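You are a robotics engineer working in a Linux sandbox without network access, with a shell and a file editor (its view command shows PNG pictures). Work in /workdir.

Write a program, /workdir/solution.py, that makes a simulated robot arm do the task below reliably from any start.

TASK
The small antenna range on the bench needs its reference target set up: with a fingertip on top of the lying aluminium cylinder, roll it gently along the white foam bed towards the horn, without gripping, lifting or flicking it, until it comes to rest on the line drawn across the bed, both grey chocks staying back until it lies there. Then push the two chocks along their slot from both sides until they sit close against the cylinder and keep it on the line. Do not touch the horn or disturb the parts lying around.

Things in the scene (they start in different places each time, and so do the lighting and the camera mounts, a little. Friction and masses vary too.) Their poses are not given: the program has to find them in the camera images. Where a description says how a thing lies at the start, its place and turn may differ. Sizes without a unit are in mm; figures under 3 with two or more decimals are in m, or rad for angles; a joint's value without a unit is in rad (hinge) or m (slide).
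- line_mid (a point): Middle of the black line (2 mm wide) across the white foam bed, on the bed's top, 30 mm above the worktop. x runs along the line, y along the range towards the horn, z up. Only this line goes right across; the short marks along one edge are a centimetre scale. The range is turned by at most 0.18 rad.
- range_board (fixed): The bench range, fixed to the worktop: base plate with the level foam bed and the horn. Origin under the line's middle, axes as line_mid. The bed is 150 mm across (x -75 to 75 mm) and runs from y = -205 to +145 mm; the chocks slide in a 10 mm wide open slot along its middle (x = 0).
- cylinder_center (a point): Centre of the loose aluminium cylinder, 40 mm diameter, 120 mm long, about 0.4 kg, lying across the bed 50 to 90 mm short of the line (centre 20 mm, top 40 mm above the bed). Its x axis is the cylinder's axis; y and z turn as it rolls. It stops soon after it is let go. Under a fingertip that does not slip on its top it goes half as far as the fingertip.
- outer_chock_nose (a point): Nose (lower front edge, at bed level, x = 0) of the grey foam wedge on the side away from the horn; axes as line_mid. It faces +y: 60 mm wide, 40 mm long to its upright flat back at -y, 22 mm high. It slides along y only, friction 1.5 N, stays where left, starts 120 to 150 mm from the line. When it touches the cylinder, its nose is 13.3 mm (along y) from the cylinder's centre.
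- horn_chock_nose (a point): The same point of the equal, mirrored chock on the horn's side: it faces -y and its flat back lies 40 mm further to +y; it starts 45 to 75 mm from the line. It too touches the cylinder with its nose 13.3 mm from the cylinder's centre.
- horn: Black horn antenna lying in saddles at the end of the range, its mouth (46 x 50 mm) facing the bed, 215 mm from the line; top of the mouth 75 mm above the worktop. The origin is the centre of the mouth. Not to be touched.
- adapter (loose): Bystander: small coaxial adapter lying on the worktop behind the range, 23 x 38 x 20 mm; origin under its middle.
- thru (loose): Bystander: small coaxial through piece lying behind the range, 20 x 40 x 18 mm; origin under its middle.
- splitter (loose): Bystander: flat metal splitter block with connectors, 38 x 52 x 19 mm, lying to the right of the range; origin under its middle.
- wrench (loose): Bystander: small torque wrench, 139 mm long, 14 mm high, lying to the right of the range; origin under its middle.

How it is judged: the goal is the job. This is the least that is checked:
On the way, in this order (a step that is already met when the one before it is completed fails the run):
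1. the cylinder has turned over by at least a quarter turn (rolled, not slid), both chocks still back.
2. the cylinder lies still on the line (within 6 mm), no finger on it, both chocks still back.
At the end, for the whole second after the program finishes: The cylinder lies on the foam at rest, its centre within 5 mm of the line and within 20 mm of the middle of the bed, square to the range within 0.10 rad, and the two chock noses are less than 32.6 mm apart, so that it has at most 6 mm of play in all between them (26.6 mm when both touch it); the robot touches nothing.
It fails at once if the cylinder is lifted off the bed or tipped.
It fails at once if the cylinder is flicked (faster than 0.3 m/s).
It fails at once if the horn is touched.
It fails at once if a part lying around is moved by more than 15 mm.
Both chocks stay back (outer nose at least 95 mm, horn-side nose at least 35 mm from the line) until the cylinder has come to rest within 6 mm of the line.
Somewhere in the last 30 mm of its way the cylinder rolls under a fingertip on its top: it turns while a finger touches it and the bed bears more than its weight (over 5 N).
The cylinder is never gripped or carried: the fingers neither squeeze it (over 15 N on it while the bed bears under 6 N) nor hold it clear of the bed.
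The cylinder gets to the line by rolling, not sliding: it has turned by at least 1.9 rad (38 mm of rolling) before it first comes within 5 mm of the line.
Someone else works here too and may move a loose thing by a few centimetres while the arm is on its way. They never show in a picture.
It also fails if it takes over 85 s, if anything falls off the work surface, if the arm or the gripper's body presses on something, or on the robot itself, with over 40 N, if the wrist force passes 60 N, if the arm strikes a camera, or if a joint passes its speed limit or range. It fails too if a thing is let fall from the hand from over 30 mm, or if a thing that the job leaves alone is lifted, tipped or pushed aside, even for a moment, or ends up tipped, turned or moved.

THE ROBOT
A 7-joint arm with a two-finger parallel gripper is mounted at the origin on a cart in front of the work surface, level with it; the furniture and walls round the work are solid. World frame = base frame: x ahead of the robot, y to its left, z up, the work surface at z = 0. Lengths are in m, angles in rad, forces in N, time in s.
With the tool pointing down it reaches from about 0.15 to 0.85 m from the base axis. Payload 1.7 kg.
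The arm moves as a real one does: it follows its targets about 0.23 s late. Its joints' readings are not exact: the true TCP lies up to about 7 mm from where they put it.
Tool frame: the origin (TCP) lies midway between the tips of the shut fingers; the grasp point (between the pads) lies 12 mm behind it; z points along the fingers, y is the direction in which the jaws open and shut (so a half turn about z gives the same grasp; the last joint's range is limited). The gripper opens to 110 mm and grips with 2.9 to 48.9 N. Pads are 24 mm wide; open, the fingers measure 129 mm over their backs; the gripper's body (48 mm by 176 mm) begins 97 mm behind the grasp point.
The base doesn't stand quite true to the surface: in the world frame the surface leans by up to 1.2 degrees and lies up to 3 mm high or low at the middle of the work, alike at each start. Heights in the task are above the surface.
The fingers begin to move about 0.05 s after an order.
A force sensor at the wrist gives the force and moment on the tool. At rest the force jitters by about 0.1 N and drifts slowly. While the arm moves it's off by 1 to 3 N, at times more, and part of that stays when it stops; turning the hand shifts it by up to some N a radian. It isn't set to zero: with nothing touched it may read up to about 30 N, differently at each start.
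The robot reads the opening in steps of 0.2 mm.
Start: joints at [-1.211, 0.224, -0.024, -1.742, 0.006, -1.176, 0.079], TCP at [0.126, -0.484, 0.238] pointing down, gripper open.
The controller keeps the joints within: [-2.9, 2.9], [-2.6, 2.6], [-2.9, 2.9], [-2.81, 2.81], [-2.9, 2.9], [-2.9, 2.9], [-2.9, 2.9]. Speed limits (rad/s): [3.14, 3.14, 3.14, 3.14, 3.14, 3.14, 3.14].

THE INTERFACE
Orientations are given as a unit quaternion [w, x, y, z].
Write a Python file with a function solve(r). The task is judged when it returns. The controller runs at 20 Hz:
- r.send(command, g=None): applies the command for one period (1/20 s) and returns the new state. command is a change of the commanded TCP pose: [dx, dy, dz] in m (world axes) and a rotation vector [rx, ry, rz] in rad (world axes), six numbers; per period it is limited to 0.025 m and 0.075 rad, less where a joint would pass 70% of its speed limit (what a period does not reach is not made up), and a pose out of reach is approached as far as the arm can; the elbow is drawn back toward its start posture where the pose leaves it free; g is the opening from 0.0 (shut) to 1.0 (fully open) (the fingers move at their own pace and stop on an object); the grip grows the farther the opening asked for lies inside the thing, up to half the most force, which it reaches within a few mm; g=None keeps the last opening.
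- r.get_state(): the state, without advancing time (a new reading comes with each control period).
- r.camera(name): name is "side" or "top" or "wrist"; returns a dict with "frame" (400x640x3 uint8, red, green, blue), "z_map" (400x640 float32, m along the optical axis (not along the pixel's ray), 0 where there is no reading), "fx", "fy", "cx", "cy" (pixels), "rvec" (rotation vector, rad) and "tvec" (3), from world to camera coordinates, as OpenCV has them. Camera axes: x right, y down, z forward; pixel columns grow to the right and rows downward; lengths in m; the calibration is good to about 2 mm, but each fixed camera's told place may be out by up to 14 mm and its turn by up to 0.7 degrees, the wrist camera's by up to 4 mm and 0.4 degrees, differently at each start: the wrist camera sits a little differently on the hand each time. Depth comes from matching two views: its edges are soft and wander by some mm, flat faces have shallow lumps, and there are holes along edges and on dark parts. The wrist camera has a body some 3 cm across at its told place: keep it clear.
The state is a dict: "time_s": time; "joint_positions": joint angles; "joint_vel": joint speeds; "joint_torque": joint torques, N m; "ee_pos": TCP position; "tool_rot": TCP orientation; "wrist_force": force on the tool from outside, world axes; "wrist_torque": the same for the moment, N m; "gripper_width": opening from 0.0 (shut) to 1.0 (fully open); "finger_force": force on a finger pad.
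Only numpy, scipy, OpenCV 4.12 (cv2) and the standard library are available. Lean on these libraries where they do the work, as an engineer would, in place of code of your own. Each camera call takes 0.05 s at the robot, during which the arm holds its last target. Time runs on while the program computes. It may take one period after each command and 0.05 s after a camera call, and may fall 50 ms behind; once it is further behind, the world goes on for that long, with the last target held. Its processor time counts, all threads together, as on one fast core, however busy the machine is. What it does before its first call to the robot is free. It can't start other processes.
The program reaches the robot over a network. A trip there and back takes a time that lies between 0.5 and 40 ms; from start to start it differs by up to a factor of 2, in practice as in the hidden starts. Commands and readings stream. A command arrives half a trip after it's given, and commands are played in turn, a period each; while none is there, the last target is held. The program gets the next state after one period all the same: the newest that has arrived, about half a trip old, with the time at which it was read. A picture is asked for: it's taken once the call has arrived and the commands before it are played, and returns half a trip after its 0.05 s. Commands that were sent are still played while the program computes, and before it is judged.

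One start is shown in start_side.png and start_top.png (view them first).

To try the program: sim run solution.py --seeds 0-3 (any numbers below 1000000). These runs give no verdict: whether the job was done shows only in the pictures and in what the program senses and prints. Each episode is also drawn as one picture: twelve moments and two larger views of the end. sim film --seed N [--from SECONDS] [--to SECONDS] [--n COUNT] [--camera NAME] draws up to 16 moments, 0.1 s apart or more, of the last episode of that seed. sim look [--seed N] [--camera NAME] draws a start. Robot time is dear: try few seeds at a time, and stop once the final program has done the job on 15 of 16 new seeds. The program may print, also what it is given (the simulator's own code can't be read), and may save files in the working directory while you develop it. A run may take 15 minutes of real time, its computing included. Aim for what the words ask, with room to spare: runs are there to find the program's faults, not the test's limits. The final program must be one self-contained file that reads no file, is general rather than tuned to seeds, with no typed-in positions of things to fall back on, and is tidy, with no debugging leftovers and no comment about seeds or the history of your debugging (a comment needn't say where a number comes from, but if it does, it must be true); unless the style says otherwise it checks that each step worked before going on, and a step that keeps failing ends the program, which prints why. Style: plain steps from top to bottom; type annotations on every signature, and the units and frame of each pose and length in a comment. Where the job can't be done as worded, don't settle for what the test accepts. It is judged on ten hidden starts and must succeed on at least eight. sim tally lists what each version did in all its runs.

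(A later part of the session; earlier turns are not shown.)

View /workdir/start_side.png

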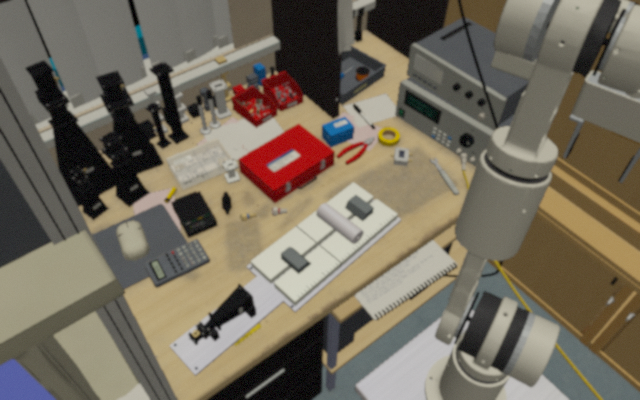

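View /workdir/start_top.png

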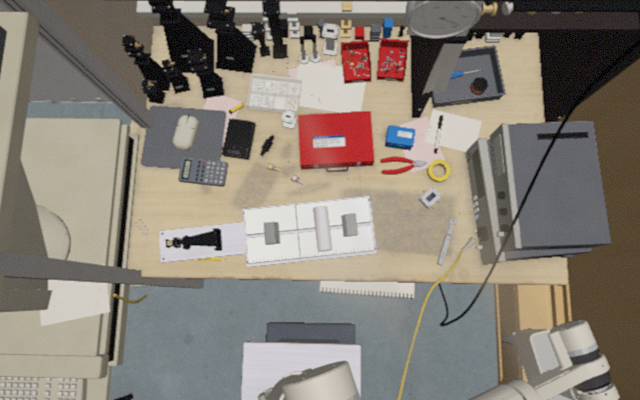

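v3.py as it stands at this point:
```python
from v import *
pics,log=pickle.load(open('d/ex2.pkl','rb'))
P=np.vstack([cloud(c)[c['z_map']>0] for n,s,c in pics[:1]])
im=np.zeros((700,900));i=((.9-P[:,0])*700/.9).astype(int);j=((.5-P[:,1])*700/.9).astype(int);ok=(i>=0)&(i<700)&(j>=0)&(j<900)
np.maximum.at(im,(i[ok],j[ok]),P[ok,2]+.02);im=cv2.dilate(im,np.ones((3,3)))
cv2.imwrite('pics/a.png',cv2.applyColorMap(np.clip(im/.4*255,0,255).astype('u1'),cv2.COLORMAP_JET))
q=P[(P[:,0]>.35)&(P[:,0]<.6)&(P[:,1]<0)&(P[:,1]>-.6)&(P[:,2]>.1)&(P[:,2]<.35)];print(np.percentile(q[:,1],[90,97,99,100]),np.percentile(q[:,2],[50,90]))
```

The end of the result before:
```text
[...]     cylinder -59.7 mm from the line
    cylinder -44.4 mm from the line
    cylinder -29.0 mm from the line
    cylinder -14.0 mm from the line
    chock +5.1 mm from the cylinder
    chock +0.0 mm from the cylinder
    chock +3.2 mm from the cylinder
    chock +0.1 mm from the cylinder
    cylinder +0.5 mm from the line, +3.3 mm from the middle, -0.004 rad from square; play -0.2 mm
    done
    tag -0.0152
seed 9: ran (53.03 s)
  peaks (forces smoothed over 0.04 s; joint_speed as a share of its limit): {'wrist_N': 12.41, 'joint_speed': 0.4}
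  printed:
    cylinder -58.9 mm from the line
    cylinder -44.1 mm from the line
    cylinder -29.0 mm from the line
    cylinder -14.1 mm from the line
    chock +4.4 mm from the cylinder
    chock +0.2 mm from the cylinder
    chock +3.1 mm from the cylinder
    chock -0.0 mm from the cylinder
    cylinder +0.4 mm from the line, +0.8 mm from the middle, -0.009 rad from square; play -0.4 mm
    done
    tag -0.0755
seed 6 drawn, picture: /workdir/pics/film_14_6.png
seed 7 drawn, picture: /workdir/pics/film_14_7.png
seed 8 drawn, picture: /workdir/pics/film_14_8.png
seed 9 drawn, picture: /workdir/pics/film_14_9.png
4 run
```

```bash
cd /workdir; cat solution.py > t.py; cat >> t.py <<'E'

_fc=find_cylinder; _fk=find_chock; n=[0,0]
def find_cylinder(p,f):
    c=_fc(p,f); n[0]+=1
    if n[0]==3: c.y+=0.03; print("INJECT cyl")
    return c
def find_chock(p,f,s,c):
    y=_fk(p,f,s,c); n[1]+=1
    if n[1]==1: y+=0.025; print("INJECT chock")
    return y
E
sim run t.py --seeds 9; sed -n 150,290p solution.py; awk 'length>104' solution.py
```

```text
seed 9: ran (70.85 s)
  peaks (forces smoothed over 0.04 s; joint_speed as a share of its limit): {'wrist_N': 11.83, 'joint_speed': 0.4}
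  printed:
    cylinder -58.9 mm from the line
    INJECT cyl
    cylinder -14.1 mm from the line
    cylinder -38.8 mm from the line
    cylinder -26.8 mm from the line
    cylinder -13.0 mm from the line
    INJECT chock
    trying again: a chock is not where it was seen
    chock +4.2 mm from the cylinder
    chock +0.5 mm from the cylinder
    chock +3.0 mm from the cylinder
    chock +0.3 mm from the cylinder
    cylinder +0.4 mm from the line, +1.3 mm from the middle, -0.009 rad from square; play 0.1 mm
    done
seed 9 drawn, picture: /workdir/pics/film_15_9.png
1 run
    """The frame lying on the plane at xy (m, world), turned by yaw (rad) about its normal."""
    z = np.array([-plane[0], -plane[1], 1.0])
    z /= np.linalg.norm(z)
    y = np.cross(z, [np.cos(yaw), np.sin(yaw), 0.0])
    y /= np.linalg.norm(y)
    return Pose(np.append(xy, plane[:2] @ xy + plane[2]), np.column_stack([np.cross(y, z), y, z]))


def trace(picture: Picture, frame: Pose, xs: Array, guess: Array | float, reach: float,
          rise: int, hidden: Array | bool = False) -> Array:
    """Follow a feature that runs across the range, as it shows against the bed's plane.

    For each x returns the feature's y within reach of the guess (all m, range frame), or
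    NaN where it does not show. rise is 1 or -1 for an edge that gets brighter or darker
    along y, and 0 for a thin dark line.
    """
    ys = np.broadcast_to(guess, xs.shape)[:, None] + np.arange(-reach, reach, GRID)
    grid = np.stack(np.broadcast_arrays(xs[:, None], ys, 0.0), axis=-1)
    grey = picture.grey_at(frame.to_world(grid), hidden)
    sigma, order, scale, faintest = (2.0, 1, 2.0 * rise, 0.02) if rise else (4.0, 2, 16.0, 0.08)
    response = scale * ndimage.gaussian_filter(grey, (1, sigma), (0, order), mode="nearest",
                                               radius=(1, 16))
    rows, best = np.arange(len(xs)), response.argmax(axis=1)
    return np.where(response[rows, best] > faintest * grey.max(axis=1), ys[rows, best], np.nan)


def find_bed(picture: Picture) -> Pose:
    """The range frame to some mm, from the bed's outline: a pale slab on the worktop."""
    points = picture.points
    worktop = fit_plane(points[(np.abs(points[:, 2]) < 0.025)
                               & (np.linalg.norm(points[:, :2], axis=1) < 0.85)])
    height = points[:, 2] - points[:, :2] @ worktop[:2] - worktop[2]
    saturation = cv2.cvtColor(picture.shot["frame"], cv2.COLOR_RGB2HSV)[..., 1][picture.pixels]
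    raised = (height > 0.7 * BED_HEIGHT) & (height < BED_HEIGHT + 2.5 * RADIUS) & (saturation < 90)
    mask = cv2.morphologyEx(picture.region(raised).astype(np.uint8), cv2.MORPH_OPEN,
                            np.ones((9, 9), np.uint8))
    label = cv2.connectedComponents(mask)[1][picture.pixels] * raised
    boxes = [cv2.minAreaRect(points[label == n, :2].astype(np.float32))
             for n in np.flatnonzero(np.bincount(label) > 1000) if n > 0]
    misfits = [abs(min(size) - BED_WIDTH) + abs(max(size) - np.ptp(BED_Y)) for _, size, _ in boxes]
    if not boxes or min(misfits) > 0.06:
        raise StepFailed("the foam bed is not in the picture")
    centre, _, degrees = boxes[int(np.argmin(misfits))]
    bed = on_plane(worktop + [0, 0, BED_HEIGHT], np.array(centre),
                   np.radians((degrees + 45) % 90 - 45))
    return Pose(bed.to_world([0, -np.mean(BED_Y), 0]), bed.axes)


def level_on_bed(picture: Picture, frame: Pose) -> Pose:
    """The range frame, laid on the bed's top as this picture's depth has it."""
    x, y, z = frame.to_local(picture.points).T
    foam = ((np.abs(z) < 0.008) & (np.abs(x) > 0.012) & (np.abs(x) < BED_WIDTH / 2 - 0.008)
            & (y > BED_Y[0] + 0.01) & (y < BED_Y[1] - 0.01))
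    yaw = np.arctan2(frame.axes[1, 0], frame.axes[0, 0])
    return on_plane(fit_plane(picture.points[foam]), frame.origin[:2], yaw)


def trace_line(picture: Picture, frame: Pose, reach: float) -> tuple[Array, Array]:
    """x and y (m, range frame) along the black line; y is NaN where something hides it."""
    xs = np.arange(-0.062, BED_WIDTH / 2 - 0.002, 0.001)    # short of the scale marks
    hidden = picture.region(frame.to_local(picture.points)[:, 2] > 0.012, margin=2)
    return xs, trace(picture, frame, xs, 0.0, reach, 0, hidden)


def align_with_line(picture: Picture, frame: Pose) -> Pose:
    """The range frame, levelled, then shifted and turned onto the uncovered line."""
    frame = level_on_bed(picture, frame)
    slope, offset = fit_line(*trace_line(picture, frame, 0.013), "the line")
    turn = Rotation.from_euler("z", np.arctan(slope)).as_matrix()
    return Pose(frame.to_world([0, offset, 0]), frame.axes @ turn)


def refresh(picture: Picture, frame: Pose, reach: float) -> Pose:
    """The range frame, levelled, and shifted onto the line if that shows within reach (m)."""
    frame = level_on_bed(picture, frame)
    ys = trace_line(picture, frame, reach)[1]
    ys = ys[np.isfinite(ys)]
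    return Pose(frame.to_world([0, np.median(ys), 0]), frame.axes) if len(ys) >= 4 else frame


def find_cylinder(picture: Picture, frame: Pose) -> Cylinder:
    """The cylinder: roughly from the depth of its top, then exactly from its two outlines."""
    points = frame.to_local(picture.points)
    x, y, z = points.T
    top = points[(z > 1.6 * RADIUS) & (z < 2.2 * RADIUS) & (np.abs(x) < 0.1)
                 & (y > BED_Y[0]) & (y < BED_Y[1])]
    if len(top) < 300:
        raise StepFailed("the cylinder is not on the bed")
    top = top[np.abs(top[:, 1] - np.median(top[:, 1])) < 1.3 * RADIUS]
    near_end, far_end = np.percentile(top[:, 0], [1, 99])   # the hand may hide the near one
    top = top[::len(top) // 1000 + 1]
    slope, offset = least_squares(
        lambda k: np.hypot(top[:, 1] - k[0] * top[:, 0] - k[1], top[:, 2] - RADIUS) - RADIUS,
        [0.0, np.median(top[:, 1])], loss="cauchy", f_scale=0.001).x

    # Seen from the camera, the axis lies midway in angle between the two outlines.
    eye = frame.to_local(picture.camera.origin)
    drop = eye[2] - RADIUS
    xs = np.arange(near_end + 0.006, far_end - 0.006, 0.001)
    xs_on_bed = eye[0] + (xs - eye[0]) * eye[2] / drop
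    bearing = np.arctan2(slope * xs + offset - eye[1], drop)
    half_width = np.arcsin(RADIUS * np.cos(bearing) / drop)
    sights = []
    for side in (-1, 1):
        guess = eye[1] + eye[2] * np.tan(bearing + side * half_width)
        outline = trace(picture, frame, xs_on_bed, guess, 0.003, side)
        sights.append(np.arctan2(outline - eye[1], eye[2]))
    ys = eye[1] + drop * np.tan((sights[0] + sights[1]) / 2)
    ys[np.abs((sights[1] - sights[0]) / (2 * half_width) - 1) > 0.03] = np.nan
    if np.isfinite(ys).sum() >= 20:     # in flat light the depth has to do
        slope, offset = fit_line(xs, ys, "the cylinder's outline")
    centre_x = far_end - CYLINDER_LENGTH / 2
    return Cylinder(centre_x, slope * centre_x + offset, np.arctan(slope))


def find_chock(picture: Picture, frame: Pose, side: int, cylinder: Cylinder) -> float:
    """y of a chock's nose (m, range frame), from the outline of its flat back."""
    xs = np.arange(0.014, CHOCK_WIDTH / 2 - 0.003, 0.001)   # beside the fingers
    x, y, z = frame.to_local(picture.points).T
    top = ((np.abs(z - CHOCK_HEIGHT) < 0.004) & (x > xs[0]) & (x < xs[-1])
           & (side * (y - cylinder.y) > RADIUS + 0.003) & (y > BED_Y[0]) & (y < BED_Y[1]))
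    if top.sum() < 60:
        raise StepFailed("a chock is not on the bed")
    back = side * np.percentile(side * y[top], 97)

    # The outline is the back's top edge from in front of it, its bottom edge from behind.
    eye = frame.to_local(picture.camera.origin)
    edge_z = CHOCK_HEIGHT if side * (back - eye[1]) > 0 else 0.0
    scale = eye[2] / (eye[2] - edge_z)
    outline = trace(picture, frame, eye[0] + (xs - eye[0]) * scale,
                    eye[1] + (back - eye[1]) * scale, 0.006, side)
    if np.isfinite(outline).sum() < 5:
        raise StepFailed("a chock's back does not show")
    return eye[1] + (np.nanmedian(outline) - eye[1]) / scale - side * CHOCK_LENGTH


def find_hand(picture: Picture, tool: Pose) -> tuple[Array, Array]:
    """The shut fingertip's middle as the wrist camera sees it (m, tool frame), and the
    pixels that the hand covers.

    The camera's mounting error shifts fingers and scene alike, so steering this point
```

```bash
cd /workdir; for s in 100-103 104-107; do sim run solution.py --seeds $s > out_$s.txt; grep -v "drawn" out_$s.txt | awk '/^    cylinder [^,]*$/{printf "%s ",$2;next} /^    chock/{printf "c%s ",$2;next} {print}'; done
```

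```text
seed 100: ran (61.73 s)
  peaks (forces smoothed over 0.04 s; joint_speed as a share of its limit): {'wrist_N': 12.2, 'joint_speed': 0.39}
  printed:
-70.3 -56.1 -41.7 -27.9 -14.8 -1.9 c+5.0 c+0.1 c+2.8 c+0.2     cylinder -0.8 mm from the line, +2.7 mm from the middle, -0.025 rad from square; play 1.0 mm
    done
seed 101: ran (53.31 s)
  peaks (forces smoothed over 0.04 s; joint_speed as a share of its limit): {'wrist_N': 12.29, 'joint_speed': 0.39}
  printed:
-58.8 -43.8 -29.1 -14.3 c+4.5 c+0.2 c+2.2 c+0.1     cylinder -0.4 mm from the line, +3.1 mm from the middle, +0.008 rad from square; play -0.6 mm
    done
seed 102: ran (51.86 s)
  peaks (forces smoothed over 0.04 s; joint_speed as a share of its limit): {'wrist_N': 12.57, 'joint_speed': 0.39}
  printed:
-67.1 -49.9 -32.8 -16.0 c+4.9 c-0.0 c+3.8 c+0.1     cylinder -0.2 mm from the line, -0.1 mm from the middle, +0.016 rad from square; play 0.2 mm
    done
seed 103: ran (62.88 s)
  peaks (forces smoothed over 0.04 s; joint_speed as a share of its limit): {'wrist_N': 14.47, 'joint_speed': 0.42}
  printed:
-85.7 -71.3 -57.0 -42.4 -28.3 -14.0 c+5.1 c+0.0 c+2.4 c-0.1     cylinder -0.2 mm from the line, +1.8 mm from the middle, +0.010 rad from square; play -0.8 mm
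    done
4 run
seed 104: ran (53.27 s)
  peaks (forces smoothed over 0.04 s; joint_speed as a share of its limit): {'wrist_N': 8.55, 'joint_speed': 0.4}
  printed:
-60.1 -45.0 -29.9 -14.7 c+5.0 c-0.1 c+3.1 c+0.2     cylinder +0.4 mm from the line, -2.6 mm from the middle, -0.009 rad from square; play -0.5 mm
    done
seed 105: ran (59.6 s)
  peaks (forces smoothed over 0.04 s; joint_speed as a share of its limit): {'wrist_N': 12.42, 'joint_speed': 0.41}
  printed:
-81.9 -65.4 -49.1 -32.5 -15.5 c+4.6 c-0.0 c+2.9 c-0.0     cylinder +0.0 mm from the line, +0.7 mm from the middle, +0.003 rad from square; play -0.6 mm
    done
seed 106: ran (59.43 s)
  peaks (forces smoothed over 0.04 s; joint_speed as a share of its limit): {'wrist_N': 12.24, 'joint_speed': 0.39}
  printed:
-77.3 -61.7 -45.8 -30.1 -14.5 c+4.7 c+0.2 c+2.9 c-0.0     cylinder -0.2 mm from the line, -4.5 mm from the middle, +0.033 rad from square; play 0.3 mm
    done
seed 107: ran (59.22 s)
  peaks (forces smoothed over 0.04 s; joint_speed as a share of its limit): {'wrist_N': 12.97, 'joint_speed': 0.39}
  printed:
-82.1 -65.6 -49.0 -32.0 -15.5 c+3.8 c-0.1 c+3.5 c+0.0     cylinder +0.3 mm from the line, +0.8 mm from the middle, -0.009 rad from square; play -0.7 mm
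    done
4 run
```

```bash
cd /workdir; for s in 108-111 112-115; do sim run solution.py --seeds $s > out_$s.txt; grep -v "drawn" out_$s.txt | awk '/^    cylinder [^,]*$/{printf "%s ",$2;next} /^    chock/{printf "c%s ",$2;next} {print}'; done
python3 - <<'E'
import cv2,glob,numpy as np
ims=[]
for s in range(100,116):
    im=cv2.imread(glob.glob(f'pics/film_*_{s}.png')[0]); a=im[675:,:]
    t=np.hstack([a[60:330,130:430],a[170:400,730:1080].repeat(1,0)[:,:] if 0 else cv2.resize(a[150:380,720:1080],(300,192)).tolist() and np.vstack([cv2.resize(a[150:380,720:1080],(300,192)),np.zeros((78,300,3),'u1')])])
    cv2.putText(t,str(s),(310,250),0,1,(0,255,255),2); ims.append(t)
ims+= [ims[0]*0]*2
cv2.imwrite('pics/a.png',np.vstack([np.hstack(ims[i:i+3]) for i in range(0,18,3)]))
E
sim tally
```

View /workdir/pics/a.png

```text
seed 108: ran (61.69 s)
  peaks (forces smoothed over 0.04 s; joint_speed as a share of its limit): {'wrist_N': 11.21, 'joint_speed': 0.4}
  printed:
-87.5 -72.7 -57.8 -43.6 -29.2 -14.9 c+4.7 c+0.1 c+3.4 c+0.1     cylinder -0.3 mm from the line, -2.5 mm from the middle, +0.023 rad from square; play 0.2 mm
    done
seed 109: ran (58.83 s)
  peaks (forces smoothed over 0.04 s; joint_speed as a share of its limit): {'wrist_N': 11.6, 'joint_speed': 0.4}
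  printed:
-82.5 -65.8 -49.1 -32.0 -15.5 c+4.6 c+0.4 c+2.8 c-0.1     cylinder -0.1 mm from the line, -1.0 mm from the middle, -0.009 rad from square; play -1.0 mm
    done
seed 110: ran (52.93 s)
  peaks (forces smoothed over 0.04 s; joint_speed as a share of its limit): {'wrist_N': 12.4, 'joint_speed': 0.38}
  printed:
-55.1 -41.0 -26.8 -13.0 c+5.0 c+0.3 c+2.9 c+0.0     cylinder -0.2 mm from the line, -4.7 mm from the middle, +0.016 rad from square; play -0.4 mm
    done
seed 111: ran (62.83 s)
  peaks (forces smoothed over 0.04 s; joint_speed as a share of its limit): {'wrist_N': 12.16, 'joint_speed': 0.41}
  printed:
-86.1 -71.6 -56.7 -41.9 -27.4 -13.7 c+4.9 c+0.2 c+3.0 c+0.2     cylinder +0.4 mm from the line, -1.3 mm from the middle, +0.027 rad from square; play 0.5 mm
    done
4 run
seed 112: ran (58.13 s)
  peaks (forces smoothed over 0.04 s; joint_speed as a share of its limit): {'wrist_N': 10.08, 'joint_speed': 0.42}
  printed:
-70.2 -56.0 -41.5 -27.2 -13.6 c+5.0 c+0.0 c+2.3 c+0.3     cylinder -0.0 mm from the line, -3.1 mm from the middle, -0.008 rad from square; play -0.1 mm
    done
seed 113: ran (48.83 s)
  peaks (forces smoothed over 0.04 s; joint_speed as a share of its limit): {'wrist_N': 12.55, 'joint_speed': 0.38}
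  printed:
-50.5 -33.4 -16.2 c+5.5 c-0.0 c+3.2 c+0.0     cylinder +0.0 mm from the line, +1.0 mm from the middle, -0.020 rad from square; play -0.0 mm
    done
seed 114: ran (57.64 s)
  peaks (forces smoothed over 0.04 s; joint_speed as a share of its limit): {'wrist_N': 12.31, 'joint_speed': 0.39}
  printed:
-75.6 -60.3 -45.4 -30.0 -14.9 c+4.6 c+0.1 c+2.7 c+0.0     cylinder +0.4 mm from the line, +2.5 mm from the middle, -0.017 rad from square; play -0.2 mm
    done
seed 115: ran (61.33 s)
  peaks (forces smoothed over 0.04 s; joint_speed as a share of its limit): {'wrist_N': 12.12, 'joint_speed': 0.41}
  printed:
-85.4 -71.1 -56.7 -41.9 -28.1 -13.9 c+4.6 c+0.2 c+3.0 c-0.1     cylinder +0.5 mm from the line, -1.9 mm from the middle, -0.007 rad from square; play -1.1 mm
    done
4 run
version 1, cap.py: 3 runs, on seeds 0-2; peak wrist force 0 N, highest fall 0 mm, largest shift of a thing to be left alone 0 mm
version 2, ex1.py: 1 runs, on seeds 0; peak wrist force 0 N, highest fall 0 mm, largest shift of a thing to be left alone 0 mm
version 3, t.py: 1 runs, on seeds 1; peak wrist force 14 N, highest fall 0 mm, largest shift of a thing to be left alone 0 mm
version 4, t.py: 1 runs, on seeds 2; peak wrist force 22 N, highest fall 0 mm, largest shift of a thing to be left alone 0 mm
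version 5, t.py: 1 runs, on seeds 3; peak wrist force 10 N, highest fall 0 mm, largest shift of a thing to be left alone 0 mm
version 6, t.py: 3 runs, on seeds 3-5; peak wrist force 14 N, highest fall 0 mm, largest shift of a thing to be left alone 0 mm
version 7, t.py: 4 runs, on seeds 6-9; peak wrist force 14 N, highest fall 0 mm, largest shift of a thing to be left alone 0 mm
version 8, t.py: 1 runs, on seeds 9; peak wrist force 12 N, highest fall 0 mm, largest shift of a thing to be left alone 0 mm
version 9, solution.py as it stands: 16 runs, on seeds 100-115; peak wrist force 14 N, highest fall 0 mm, largest shift of a thing to be left alone 0 mm
```

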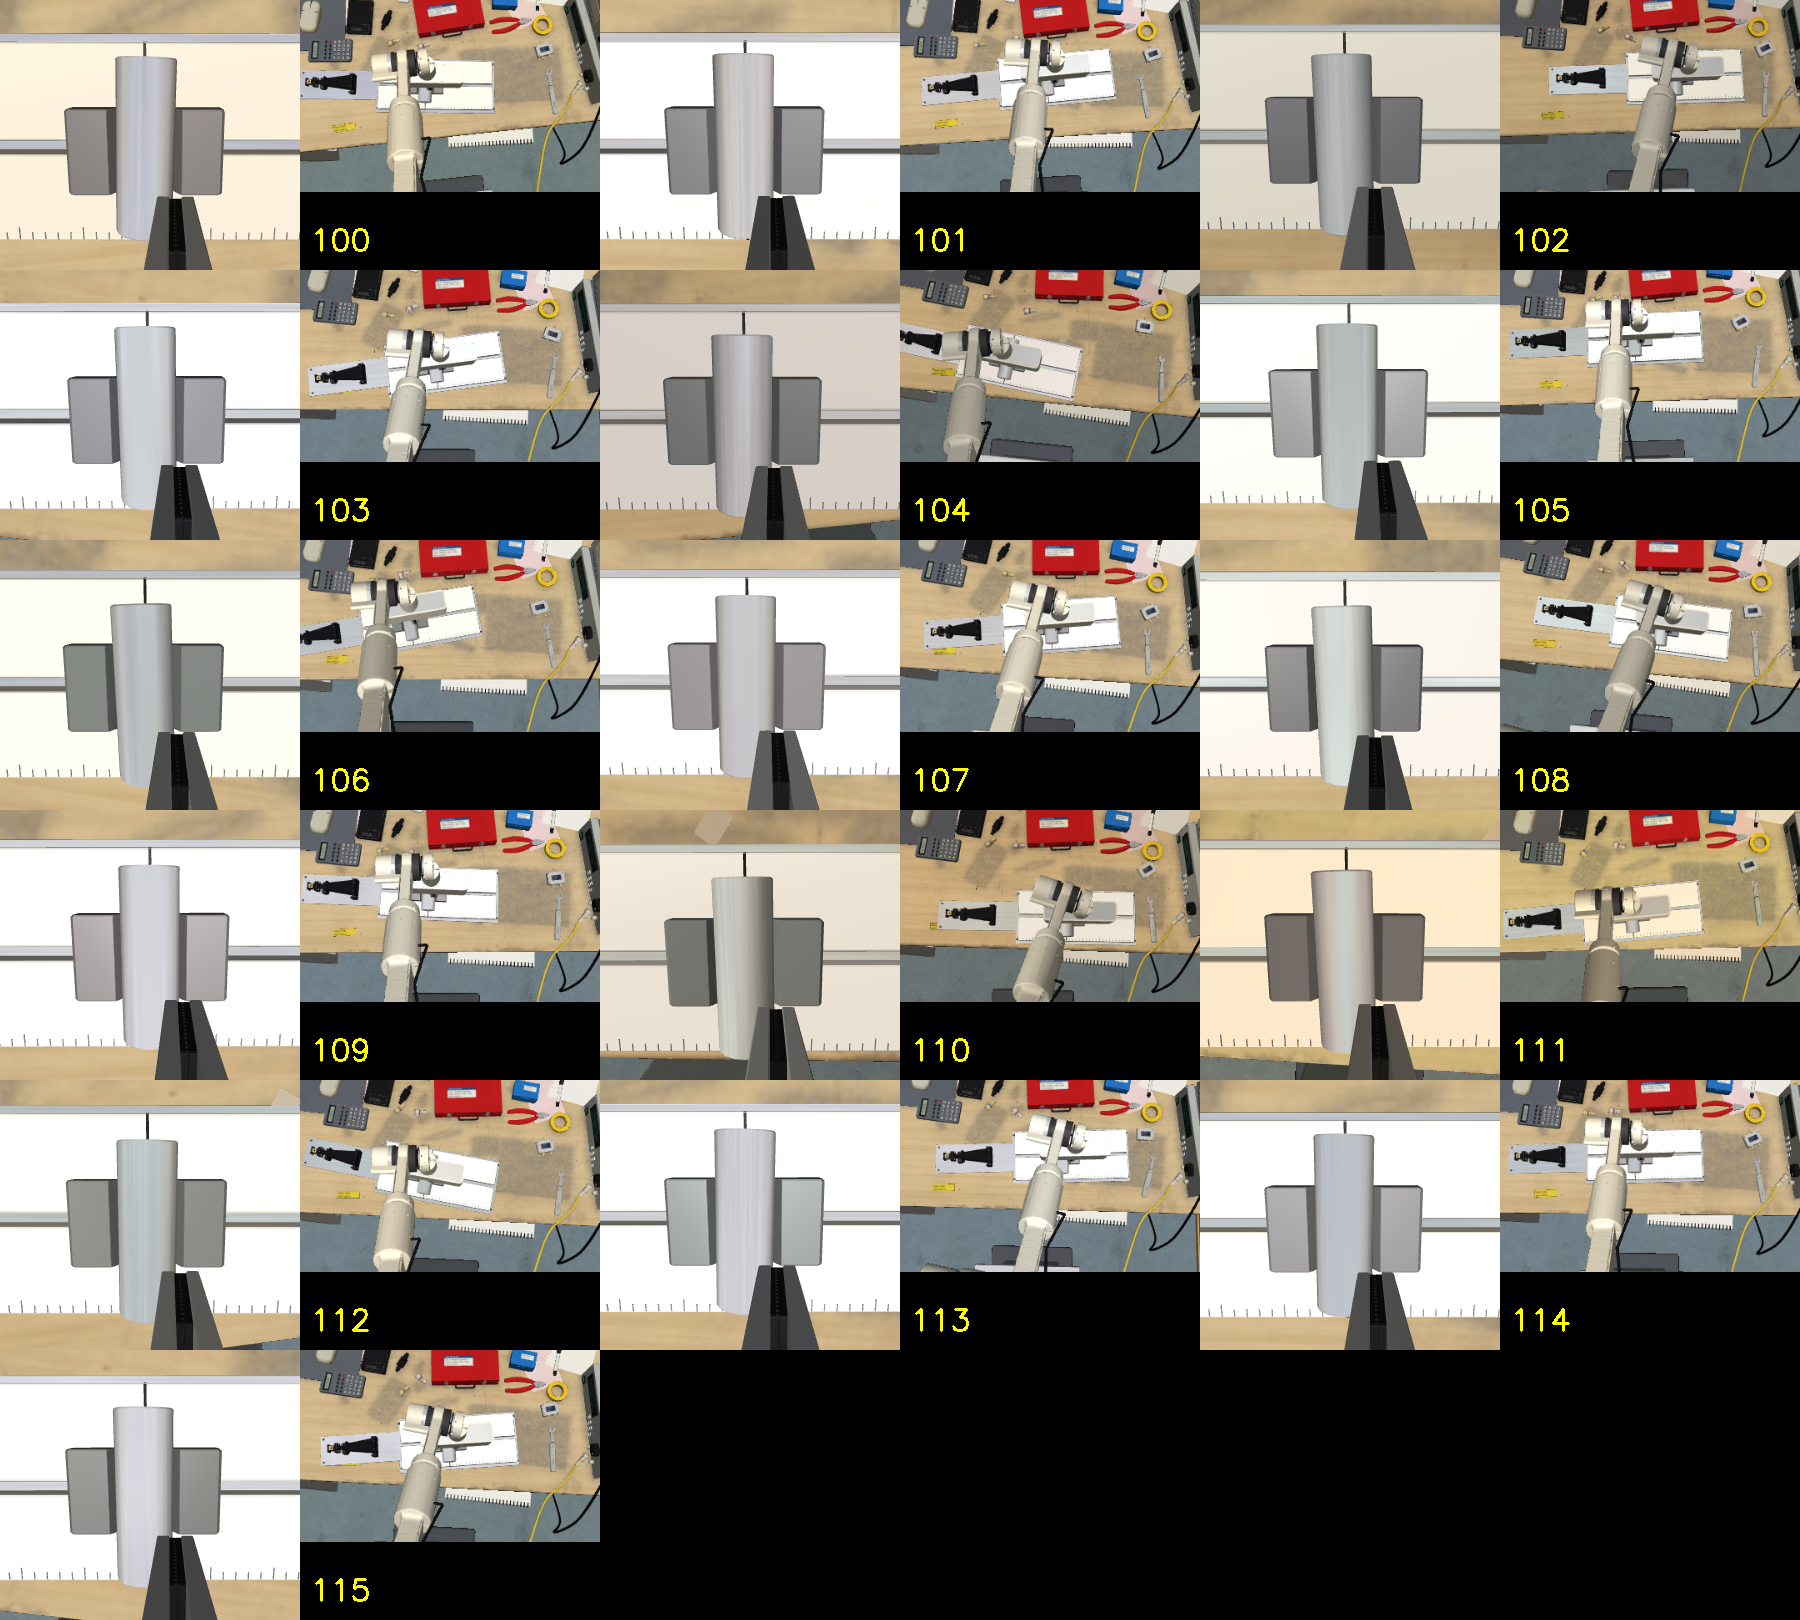

